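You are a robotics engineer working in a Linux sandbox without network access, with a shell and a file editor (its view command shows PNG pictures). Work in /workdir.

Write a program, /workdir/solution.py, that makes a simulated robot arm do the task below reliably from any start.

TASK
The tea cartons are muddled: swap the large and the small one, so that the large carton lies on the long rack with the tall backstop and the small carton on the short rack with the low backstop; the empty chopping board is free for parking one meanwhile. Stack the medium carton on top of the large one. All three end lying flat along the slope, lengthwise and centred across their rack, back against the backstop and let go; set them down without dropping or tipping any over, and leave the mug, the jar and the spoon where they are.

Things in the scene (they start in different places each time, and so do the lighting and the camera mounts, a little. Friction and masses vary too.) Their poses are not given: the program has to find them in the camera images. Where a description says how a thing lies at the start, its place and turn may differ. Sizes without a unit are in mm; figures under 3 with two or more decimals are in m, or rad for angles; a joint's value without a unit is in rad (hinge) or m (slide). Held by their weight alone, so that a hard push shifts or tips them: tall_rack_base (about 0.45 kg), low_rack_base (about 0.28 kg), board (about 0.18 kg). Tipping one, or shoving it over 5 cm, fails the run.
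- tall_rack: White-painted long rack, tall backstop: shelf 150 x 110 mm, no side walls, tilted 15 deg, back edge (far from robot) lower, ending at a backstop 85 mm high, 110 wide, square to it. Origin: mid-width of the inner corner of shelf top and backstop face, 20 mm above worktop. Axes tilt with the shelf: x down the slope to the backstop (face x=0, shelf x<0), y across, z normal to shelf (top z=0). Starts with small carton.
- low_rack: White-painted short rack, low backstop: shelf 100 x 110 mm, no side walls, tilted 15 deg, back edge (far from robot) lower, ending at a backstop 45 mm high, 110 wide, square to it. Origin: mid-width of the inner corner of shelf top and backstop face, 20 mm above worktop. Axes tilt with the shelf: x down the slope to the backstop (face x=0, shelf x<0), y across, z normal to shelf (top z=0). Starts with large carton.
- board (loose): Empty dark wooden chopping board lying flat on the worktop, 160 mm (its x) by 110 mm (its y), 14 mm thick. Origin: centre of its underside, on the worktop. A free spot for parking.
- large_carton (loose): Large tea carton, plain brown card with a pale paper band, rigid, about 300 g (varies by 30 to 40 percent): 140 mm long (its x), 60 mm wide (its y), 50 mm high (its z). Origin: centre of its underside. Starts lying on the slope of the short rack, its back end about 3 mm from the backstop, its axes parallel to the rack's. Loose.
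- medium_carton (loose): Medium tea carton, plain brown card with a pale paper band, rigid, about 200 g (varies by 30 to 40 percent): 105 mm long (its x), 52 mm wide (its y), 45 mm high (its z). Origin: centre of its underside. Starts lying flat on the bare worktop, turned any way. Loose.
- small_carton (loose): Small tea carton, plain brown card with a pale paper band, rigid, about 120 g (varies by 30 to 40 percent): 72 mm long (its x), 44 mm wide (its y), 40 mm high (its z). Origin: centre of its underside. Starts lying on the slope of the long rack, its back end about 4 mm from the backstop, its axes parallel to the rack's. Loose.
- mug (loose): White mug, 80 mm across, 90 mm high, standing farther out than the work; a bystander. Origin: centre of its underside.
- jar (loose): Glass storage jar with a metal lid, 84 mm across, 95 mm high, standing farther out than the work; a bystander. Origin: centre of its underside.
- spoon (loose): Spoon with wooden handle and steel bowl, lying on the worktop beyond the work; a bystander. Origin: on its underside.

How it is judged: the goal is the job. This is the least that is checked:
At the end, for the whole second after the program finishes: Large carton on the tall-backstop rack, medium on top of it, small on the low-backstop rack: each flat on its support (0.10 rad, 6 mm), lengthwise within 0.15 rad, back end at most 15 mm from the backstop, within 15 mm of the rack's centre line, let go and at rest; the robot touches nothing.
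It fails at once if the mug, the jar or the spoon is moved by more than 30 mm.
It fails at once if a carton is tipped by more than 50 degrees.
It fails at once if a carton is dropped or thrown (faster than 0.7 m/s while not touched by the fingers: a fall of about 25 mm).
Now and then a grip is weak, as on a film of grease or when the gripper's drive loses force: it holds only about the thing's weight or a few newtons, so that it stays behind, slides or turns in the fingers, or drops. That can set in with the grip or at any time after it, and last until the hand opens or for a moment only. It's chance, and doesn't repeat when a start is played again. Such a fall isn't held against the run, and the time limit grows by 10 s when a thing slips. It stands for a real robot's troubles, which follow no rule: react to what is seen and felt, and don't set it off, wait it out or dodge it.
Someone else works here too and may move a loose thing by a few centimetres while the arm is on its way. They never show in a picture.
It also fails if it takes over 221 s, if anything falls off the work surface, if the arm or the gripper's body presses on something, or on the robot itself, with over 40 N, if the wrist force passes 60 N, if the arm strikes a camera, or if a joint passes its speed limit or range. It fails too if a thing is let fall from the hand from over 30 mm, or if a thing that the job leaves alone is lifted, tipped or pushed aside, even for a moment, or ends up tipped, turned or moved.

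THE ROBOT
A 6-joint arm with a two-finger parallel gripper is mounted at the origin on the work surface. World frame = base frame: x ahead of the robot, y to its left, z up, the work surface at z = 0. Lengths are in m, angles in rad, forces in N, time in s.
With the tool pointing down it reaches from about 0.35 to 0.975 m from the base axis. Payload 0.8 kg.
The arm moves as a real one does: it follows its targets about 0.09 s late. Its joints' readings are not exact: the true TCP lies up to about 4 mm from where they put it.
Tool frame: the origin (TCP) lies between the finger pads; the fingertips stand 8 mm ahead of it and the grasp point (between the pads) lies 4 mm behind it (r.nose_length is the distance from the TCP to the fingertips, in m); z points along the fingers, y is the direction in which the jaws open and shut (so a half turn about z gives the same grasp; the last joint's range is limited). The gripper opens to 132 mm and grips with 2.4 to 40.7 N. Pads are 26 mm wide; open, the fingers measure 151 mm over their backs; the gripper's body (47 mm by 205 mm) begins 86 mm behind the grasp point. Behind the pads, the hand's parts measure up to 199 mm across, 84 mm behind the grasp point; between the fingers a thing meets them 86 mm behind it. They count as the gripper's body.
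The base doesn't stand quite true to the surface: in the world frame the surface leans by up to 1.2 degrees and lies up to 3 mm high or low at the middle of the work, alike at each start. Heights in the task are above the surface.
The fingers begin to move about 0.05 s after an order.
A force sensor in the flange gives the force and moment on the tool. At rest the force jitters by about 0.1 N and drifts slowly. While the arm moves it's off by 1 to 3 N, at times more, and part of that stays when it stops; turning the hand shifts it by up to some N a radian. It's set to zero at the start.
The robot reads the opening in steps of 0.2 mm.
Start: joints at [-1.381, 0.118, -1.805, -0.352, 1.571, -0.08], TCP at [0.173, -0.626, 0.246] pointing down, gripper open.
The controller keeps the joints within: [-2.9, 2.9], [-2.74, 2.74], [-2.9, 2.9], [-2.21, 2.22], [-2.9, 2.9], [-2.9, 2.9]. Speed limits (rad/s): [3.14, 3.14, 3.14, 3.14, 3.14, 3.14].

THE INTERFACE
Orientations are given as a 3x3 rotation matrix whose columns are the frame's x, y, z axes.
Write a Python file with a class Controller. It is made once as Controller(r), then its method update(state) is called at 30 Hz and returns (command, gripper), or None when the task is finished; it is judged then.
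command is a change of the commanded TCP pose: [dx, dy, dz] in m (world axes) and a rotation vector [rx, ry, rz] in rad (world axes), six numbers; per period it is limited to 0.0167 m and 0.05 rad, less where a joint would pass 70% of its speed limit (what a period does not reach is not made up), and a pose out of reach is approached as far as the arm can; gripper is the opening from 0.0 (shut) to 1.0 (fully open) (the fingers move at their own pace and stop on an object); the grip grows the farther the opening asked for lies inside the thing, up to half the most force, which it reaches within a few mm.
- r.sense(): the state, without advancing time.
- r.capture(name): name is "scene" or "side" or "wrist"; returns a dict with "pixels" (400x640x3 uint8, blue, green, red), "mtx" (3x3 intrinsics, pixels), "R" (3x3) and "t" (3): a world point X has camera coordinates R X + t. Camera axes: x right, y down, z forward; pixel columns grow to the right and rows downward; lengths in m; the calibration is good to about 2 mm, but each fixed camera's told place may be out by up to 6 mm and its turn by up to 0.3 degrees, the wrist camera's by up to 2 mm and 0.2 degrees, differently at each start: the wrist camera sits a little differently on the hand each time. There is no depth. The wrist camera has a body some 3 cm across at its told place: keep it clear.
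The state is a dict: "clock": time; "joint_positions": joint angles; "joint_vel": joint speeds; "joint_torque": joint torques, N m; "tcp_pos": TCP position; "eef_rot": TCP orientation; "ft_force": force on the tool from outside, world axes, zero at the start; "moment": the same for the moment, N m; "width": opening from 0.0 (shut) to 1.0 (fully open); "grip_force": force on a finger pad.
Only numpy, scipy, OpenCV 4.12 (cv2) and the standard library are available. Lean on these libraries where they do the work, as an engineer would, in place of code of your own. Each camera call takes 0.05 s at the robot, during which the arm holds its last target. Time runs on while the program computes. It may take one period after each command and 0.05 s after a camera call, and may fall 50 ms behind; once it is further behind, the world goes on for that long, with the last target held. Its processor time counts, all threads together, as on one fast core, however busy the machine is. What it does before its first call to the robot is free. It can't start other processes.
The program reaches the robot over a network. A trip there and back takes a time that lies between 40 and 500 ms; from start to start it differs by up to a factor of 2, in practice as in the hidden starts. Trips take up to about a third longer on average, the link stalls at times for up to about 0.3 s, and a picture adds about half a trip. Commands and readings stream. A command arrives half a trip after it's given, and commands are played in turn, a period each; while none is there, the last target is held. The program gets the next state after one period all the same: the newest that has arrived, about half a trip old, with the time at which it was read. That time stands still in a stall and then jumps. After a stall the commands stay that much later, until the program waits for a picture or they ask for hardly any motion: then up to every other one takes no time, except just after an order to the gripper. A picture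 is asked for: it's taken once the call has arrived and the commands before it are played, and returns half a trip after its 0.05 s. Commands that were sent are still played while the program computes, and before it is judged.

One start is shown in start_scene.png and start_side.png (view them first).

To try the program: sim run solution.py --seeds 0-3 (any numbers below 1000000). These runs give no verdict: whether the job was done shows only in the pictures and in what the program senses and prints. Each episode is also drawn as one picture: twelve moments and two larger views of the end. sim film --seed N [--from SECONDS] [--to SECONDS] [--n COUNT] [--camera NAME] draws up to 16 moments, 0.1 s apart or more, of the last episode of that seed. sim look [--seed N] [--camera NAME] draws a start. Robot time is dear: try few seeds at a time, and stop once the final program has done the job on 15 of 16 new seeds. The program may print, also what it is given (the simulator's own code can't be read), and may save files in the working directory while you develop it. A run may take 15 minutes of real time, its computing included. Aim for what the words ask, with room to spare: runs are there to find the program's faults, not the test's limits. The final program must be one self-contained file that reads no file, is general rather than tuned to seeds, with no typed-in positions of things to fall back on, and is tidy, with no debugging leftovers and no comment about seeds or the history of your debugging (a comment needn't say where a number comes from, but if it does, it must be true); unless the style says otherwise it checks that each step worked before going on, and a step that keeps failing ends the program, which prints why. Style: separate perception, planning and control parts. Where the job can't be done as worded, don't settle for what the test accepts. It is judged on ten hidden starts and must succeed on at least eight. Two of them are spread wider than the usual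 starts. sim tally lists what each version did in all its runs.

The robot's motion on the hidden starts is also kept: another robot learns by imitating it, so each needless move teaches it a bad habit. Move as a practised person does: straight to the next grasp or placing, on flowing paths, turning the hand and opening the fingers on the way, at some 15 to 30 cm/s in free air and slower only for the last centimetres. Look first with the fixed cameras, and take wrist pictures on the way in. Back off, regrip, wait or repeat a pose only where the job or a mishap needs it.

```bash
cd /workdir; ls -la; sim --help; nproc; python3 -V
```

View /workdir/start_scene.png

View /workdir/start_side.png

```text
total 616
drwxr-xr-x  3 agent agent   4096 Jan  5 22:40 .
drwxr-xr-x 23 root  root    4096 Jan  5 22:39 ..
drwxr-xr-x  2 agent agent   4096 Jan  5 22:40 pics
-rw-r--r--  1 agent agent 311622 Jan  1  1970 start_scene.png
-rw-r--r--  1 agent agent 300347 Jan  1  1970 start_side.png
usage: sim [-h] {run,look,film,tally} ...

positional arguments:
  {run,look,film,tally}

options:
  -h, --help            show this help message and exit
4
Python 3.13.15
```

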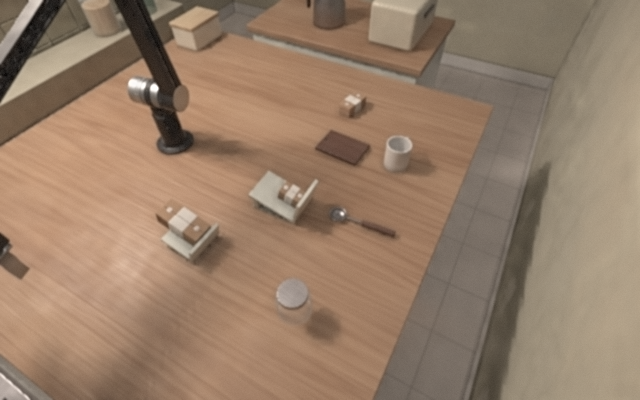

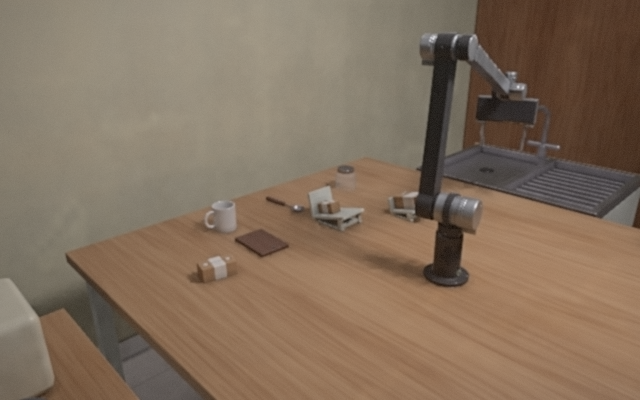

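```bash
cd /workdir; for c in run look film tally; do sim $c --help; done; for s in 1 2 3 4 5 6; do sim look --seed $s; done; ls pics
```

```text
usage: sim run [-h] [--seeds SEEDS] [--film] program

positional arguments:
  program

options:
  -h, --help     show this help message and exit
  --seeds SEEDS
  --film
usage: sim look [-h] [--seed SEED] [--camera CAMERA]

options:
  -h, --help       show this help message and exit
  --seed SEED
  --camera CAMERA
usage: sim film [-h] [--seed SEED] [--from START] [--to STOP] [--n N]
                [--camera CAMERA]

options:
  -h, --help       show this help message and exit
  --seed SEED
  --from START
  --to STOP
  --n N
  --camera CAMERA
usage: sim tally [-h] [program]

positional arguments:
  program

options:
  -h, --help  show this help message and exit
picture: /workdir/pics/look_1.png
picture: /workdir/pics/look_2.png
picture: /workdir/pics/look_3.png
picture: /workdir/pics/look_4.png
picture: /workdir/pics/look_5.png
picture: /workdir/pics/look_6.png
look_1.png
look_2.png
look_3.png
look_4.png
look_5.png
look_6.png
```

```bash
cd /workdir; python3 -c "
import cv2,numpy as np
a=[cv2.imread(f'pics/look_{i}.png') for i in range(1,7)]
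print(a[0].shape)
cv2.imwrite('m.png',np.vstack([np.hstack(a[i:i+2]) for i in (0,2,4)]))"
```

View /workdir/m.png

```text
(400, 640, 3)
```

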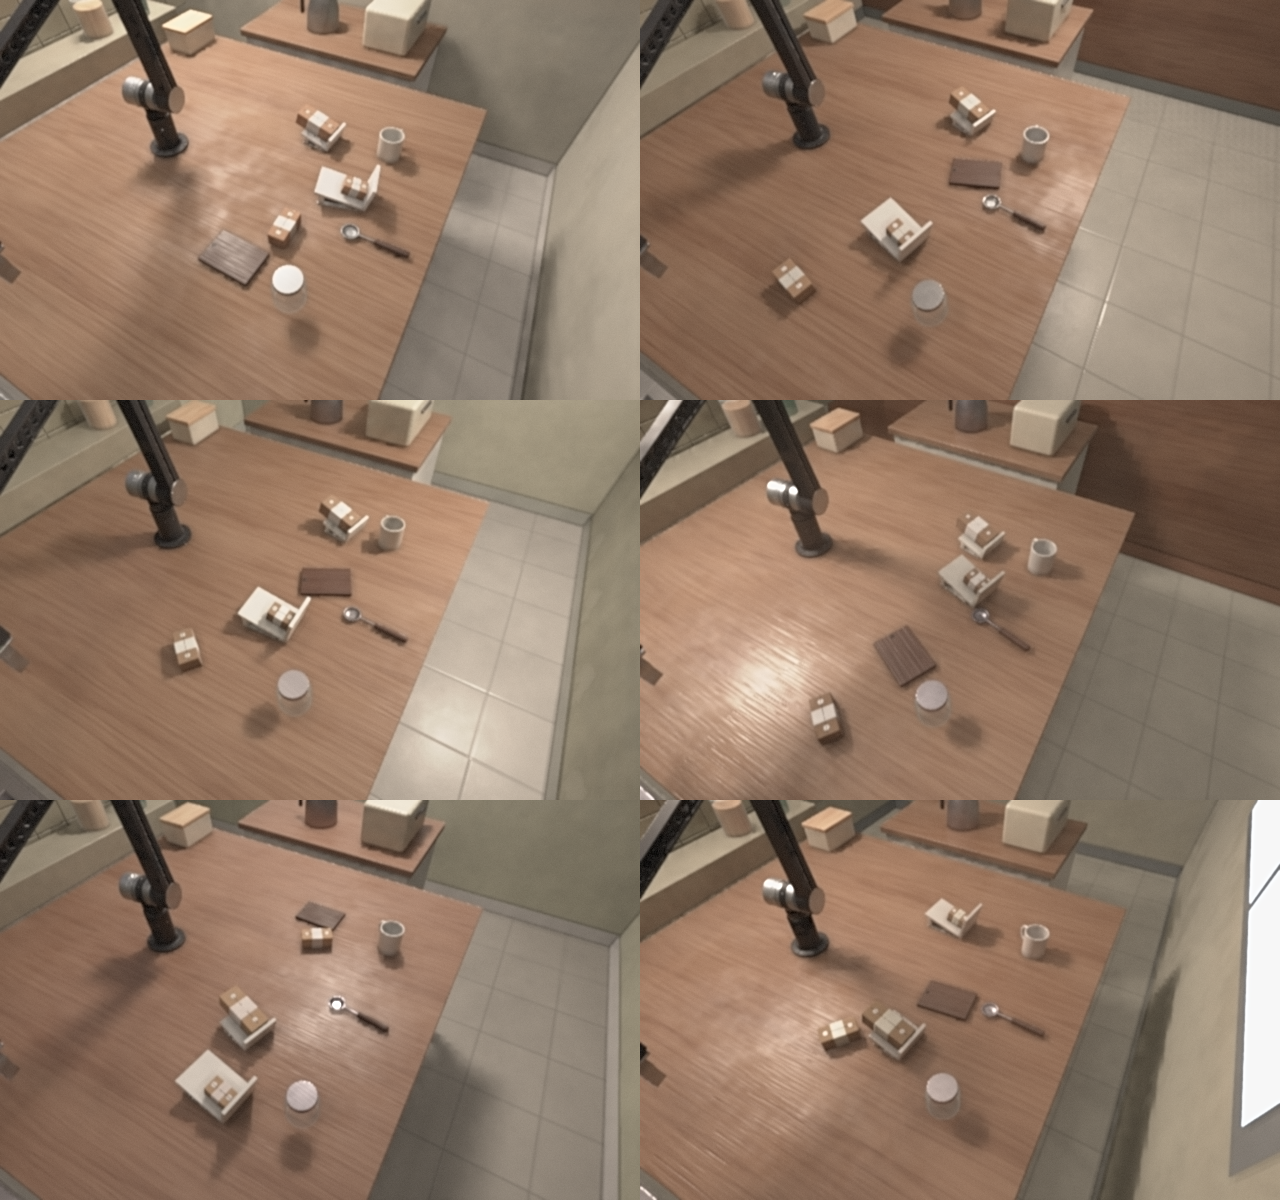

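```bash
cd /workdir; mkdir -p data; cat > probe0.py <<'E'
import pickle,time,os,numpy as np
class Controller:
    def __init__(s,r):
        s.r=r
        d={}
        for n in ('scene','side','wrist'):
            d[n]=r.capture(n); print(n,r.sense()['clock'])
        d['state']=r.sense()
        f='data/start_%d_%d.pkl'%(time.time()*1000,os.getpid())
        pickle.dump(d,open('/workdir/'+f,'wb')); print(f)
        np.set_printoptions(precision=4,suppress=True)
        if len(os.listdir('/workdir/data'))<2:
            print(d['state'],r.nose_length,[a for a in dir(r) if a[0]!='_'])
            for n in ('scene','side','wrist'):
                c=d[n];print(n,list(c),c['mtx'],c['R'],-c['R'].T@c['t'])
    def update(s,st): return None
E
time sim run probe0.py --seeds 0; time sim run probe0.py --seeds 1-3
```

```text
seed 0: ran (3.08 s)
  peaks (forces smoothed over 0.04 s; joint_speed as a share of its limit): {'wrist_N': 2.83, 'joint_speed': 0.04}
  printed:
    scene 0.4
    side 1.025
    wrist 1.5667
    data/start_1799215457620_1197.pkl
    {'clock': 1.5667, 'joint_positions': array([-1.3755,  0.1262, -1.8199, -0.335 ,  1.5718, -0.08  ]), 'joint_vel': array([ 0.0008, -0.0034,  0.0093, -0.0116,  0.0019,  0.0009]), 'joint_torque': array([ -0.1026, -12.1245,  10.4036,  -1.7389,  -0.0149,   0.0007]), 'tcp_pos': array([ 0.1749, -0.6161,  0.2295]), 'eef_rot': array([[ 0.2717, -0.9624, -0.0069],
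           [-0.9616, -0.2717,  0.0397],
           [-0.0401, -0.0042, -0.9992]]), 'ft_force': array([-0.6104,  1.0149, -2.4998]), 'moment': array([ 0.0771,  0.0293, -0.0106]), 'grip_force': 0.0, 'width': 1.0000377814719659} 0.008 ['MotionError', 'capture', 'nose_length', 'sense']
    scene ['pixels', 'mtx', 'R', 't'] [[374.0642   0.     316.4083]
     [  0.     374.0642 191.8318]
     [  0.       0.       1.    ]] [[ 0.8786  0.4774  0.007 ]
     [ 0.3731 -0.6773 -0.6341]
     [-0.298   0.5597 -0.7733]] [ 0.9149 -0.6239  0.9195]
    side ['pixels', 'mtx', 'R', 't'] [[489.3489   0.     308.1591]
     [  0.     489.3489 197.8598]
     [  0.       0.       1.    ]] [[-0.6715 -0.7409  0.0107]
     [-0.2861  0.246  -0.9261]
     [ 0.6835 -0.6249 -0.3772]] [-0.634   1.1132  0.7263]
    wrist ['pixels', 'mtx', 'R', 't'] [[278.0498   0.     317.8068]
     [  0.     278.0498 199.4692]
     [  0.       0.       1.    ]] [[-0.9624 -0.2716 -0.0041]
     [-0.2581  0.9095  0.3258]
     [-0.0847  0.3147 -0.9454]] [ 0.1992 -0.7029  0.3875]
1 run
seed 1: ran (3.08 s)
  peaks (forces smoothed over 0.04 s; joint_speed as a share of its limit): {'wrist_N': 2.83, 'joint_speed': 0.04}
  printed:
    scene 0.3917
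    side 0.975
    wrist 1.5333
    data/start_1799215461241_1330.pkl
seed 2: ran (3.04 s)
  peaks (forces smoothed over 0.04 s; joint_speed as a share of its limit): {'wrist_N': 2.83, 'joint_speed': 0.04}
  printed:
    scene 0.3833
    side 0.9667
    wrist 1.5583
    data/start_1799215461399_1331.pkl
seed 3: ran (3.23 s)
  peaks (forces smoothed over 0.04 s; joint_speed as a share of its limit): {'wrist_N': 2.83, 'joint_speed': 0.04}
  printed:
    scene 0.4583
    side 1.0917
    wrist 1.6667
    data/start_1799215461339_1332.pkl
3 run

real	0m4.189s
user	0m0.035s
sys	0m0.007s

real	0m3.818s
user	0m0.036s
sys	0m0.002s
```

```bash
cd /workdir; mv data/start_1799215457620_1197.pkl data/s0.pkl; mv data/start_1799215461241_1330.pkl data/s1.pkl; mv data/start_1799215461399_1331.pkl data/s2.pkl; mv data/start_1799215461339_1332.pkl data/s3.pkl
sim run probe0.py --seeds 4-23 | awk '/^seed/{s=$2;sub(":","",s)} /data\/start/{print "mv",$1,"data/s" s ".pkl"}' | sh; ls data
cat > ortho.py <<'E'
import pickle,cv2,numpy as np
np.set_printoptions(precision=4,suppress=True,linewidth=200)
def ortho(c,z,res=0.003):
    xs=np.arange(1.0,0.1,-res); ys=np.arange(0.75,-0.75,-res)
    X,Y=np.meshgrid(xs,ys,indexing='ij'); P=np.stack([X,Y,X*0+z],-1)@c['R'].T+c['t']; u=P@c['mtx'].T
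    return cv2.remap(c['pixels'],(u[...,0]/u[...,2]).astype('f4'),(u[...,1]/u[...,2]).astype('f4'),cv2.INTER_CUBIC)
rows=[]
for s in range(24):
    d=pickle.load(open(f'data/s{s}.pkl','rb'))
    st=d['state'];w=d['wrist']
    print(s,st['clock'],st['tcp_pos'],[-d[n]['R'].T@d[n]['t'] for n in('scene','side')],st['eef_rot'].T@(-w['R'].T@w['t']-st['tcp_pos']),d['scene']['mtx'][0,0].round())
    rows.append(ortho(d['scene'],0.03))
cv2.imwrite('m.png',np.vstack([np.hstack(rows[i:i+4]) for i in range(0,24,4)]))
E
python3 ortho.py
```

View /workdir/m.png

```text
s0.pkl
s1.pkl
s10.pkl
s11.pkl
s12.pkl
s13.pkl
s14.pkl
s15.pkl
s16.pkl
s17.pkl
s18.pkl
s19.pkl
s2.pkl
s20.pkl
s21.pkl
s22.pkl
s23.pkl
s3.pkl
s4.pkl
s5.pkl
s6.pkl
s7.pkl
s8.pkl
s9.pkl
0 1.5667 [ 0.1749 -0.6161  0.2295] [array([ 0.9149, -0.6239,  0.9195]), array([-0.634 ,  1.1132,  0.7263])] [ 0.0836 -0.0005 -0.1615] 374.0
1 1.5333 [ 0.175  -0.6166  0.2301] [array([ 0.9181, -0.6453,  0.8812]), array([-0.6346,  1.1275,  0.7407])] [ 0.083  -0.0005 -0.1583] 374.0
2 1.5583 [ 0.1749 -0.6161  0.2295] [array([ 0.9344, -0.6177,  0.9054]), array([-0.6385,  1.1315,  0.7624])] [ 0.0832 -0.0005 -0.1594] 374.0
3 1.6667 [ 0.1754 -0.6186  0.2332] [array([ 0.9336, -0.6332,  0.9067]), array([-0.6545,  1.137 ,  0.7268])] [ 0.083  -0.0005 -0.1584] 374.0
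4 1.9167 [ 0.1752 -0.6174  0.2314] [array([ 0.9312, -0.6081,  0.9063]), array([-0.6191,  1.1004,  0.7554])] [ 0.083  -0.0005 -0.1583] 374.0
5 1.5417 [ 0.175  -0.6164  0.2298] [array([ 0.9214, -0.6361,  0.9054]), array([-0.6516,  1.1242,  0.746 ])] [ 0.0832 -0.0005 -0.1593] 374.0
6 1.5 [ 0.1752 -0.6178  0.232 ] [array([ 0.9167, -0.6297,  0.9121]), array([-0.634 ,  1.1137,  0.7395])] [ 0.0829 -0.0005 -0.1578] 374.0
7 1.275 [ 0.1754 -0.6185  0.2331] [array([ 0.9095, -0.6411,  0.8804]), array([-0.6527,  1.1089,  0.7466])] [ 0.0823 -0.0005 -0.1544] 374.0
8 1.2417 [ 0.1754 -0.6186  0.2333] [array([ 0.9486, -0.6247,  0.8804]), array([-0.6198,  1.1149,  0.765 ])] [ 0.0832 -0.0005 -0.1594] 374.0
9 1.9417 [ 0.175  -0.6167  0.2303] [array([ 0.9227, -0.6169,  0.8923]), array([-0.6211,  1.1297,  0.749 ])] [ 0.0839 -0.0004 -0.1626] 374.0
10 1.6083 [ 0.1751 -0.6172  0.2311] [array([ 0.9182, -0.619 ,  0.9036]), array([-0.6173,  1.1321,  0.7654])] [ 0.0829 -0.0005 -0.1578] 374.0
11 1.6667 [ 0.1754 -0.6186  0.2332] [array([ 0.9098, -0.6075,  0.9045]), array([-0.6277,  1.1112,  0.7689])] [ 0.0831 -0.0005 -0.1588] 374.0
12 1.35 [ 0.1749 -0.6161  0.2294] [array([ 0.9215, -0.6181,  0.9152]), array([-0.6513,  1.132 ,  0.7585])] [ 0.0835 -0.0005 -0.1606] 374.0
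13 1.175 [ 0.1749 -0.6162  0.2296] [array([ 0.9392, -0.6228,  0.9091]), array([-0.6478,  1.1197,  0.7566])] [ 0.0841 -0.0004 -0.1641] 374.0
14 1.1083 [ 0.1751 -0.6172  0.231 ] [array([ 0.9339, -0.6341,  0.8989]), array([-0.643 ,  1.11  ,  0.7442])] [ 0.0828 -0.0005 -0.1571] 374.0
15 1.3833 [ 0.175  -0.6164  0.2299] [array([ 0.9171, -0.6486,  0.8911]), array([-0.6395,  1.1248,  0.7563])] [ 0.0833 -0.0005 -0.1599] 374.0
16 1.2083 [ 0.1752 -0.6175  0.2315] [array([ 0.9395, -0.6273,  0.8921]), array([-0.6168,  1.102 ,  0.7323])] [ 0.0836 -0.0005 -0.1614] 374.0
17 1.3333 [ 0.175  -0.6164  0.2299] [array([ 0.928 , -0.6391,  0.9047]), array([-0.6388,  1.1051,  0.7296])] [ 0.0831 -0.0005 -0.1584] 374.0
18 1.4083 [ 0.1752 -0.6174  0.2313] [array([ 0.9276, -0.6204,  0.8854]), array([-0.6459,  1.1233,  0.7601])] [ 0.0835 -0.0005 -0.1608] 374.0
19 1.275 [ 0.1754 -0.6185  0.2331] [array([ 0.9439, -0.6299,  0.8954]), array([-0.6363,  1.1131,  0.7511])] [ 0.0824 -0.0005 -0.155 ] 374.0
20 1.3333 [ 0.175  -0.6164  0.2299] [array([ 0.9271, -0.639 ,  0.9209]), array([-0.6455,  1.1034,  0.7368])] [ 0.0831 -0.0005 -0.1584] 374.0
21 1.3167 [ 0.1751 -0.617   0.2308] [array([ 0.916 , -0.6434,  0.9201]), array([-0.642 ,  1.1267,  0.7439])] [ 0.083  -0.0005 -0.1583] 374.0
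22 1.3833 [ 0.175  -0.6164  0.2299] [array([ 0.9273, -0.6077,  0.9132]), array([-0.6374,  1.1141,  0.7477])] [ 0.0833 -0.0005 -0.1599] 374.0
23 1.0417 [ 0.1755 -0.6188  0.2335] [array([ 0.9216, -0.6197,  0.8956]), array([-0.6501,  1.1094,  0.7559])] [ 0.0828 -0.0005 -0.1574] 374.0
```

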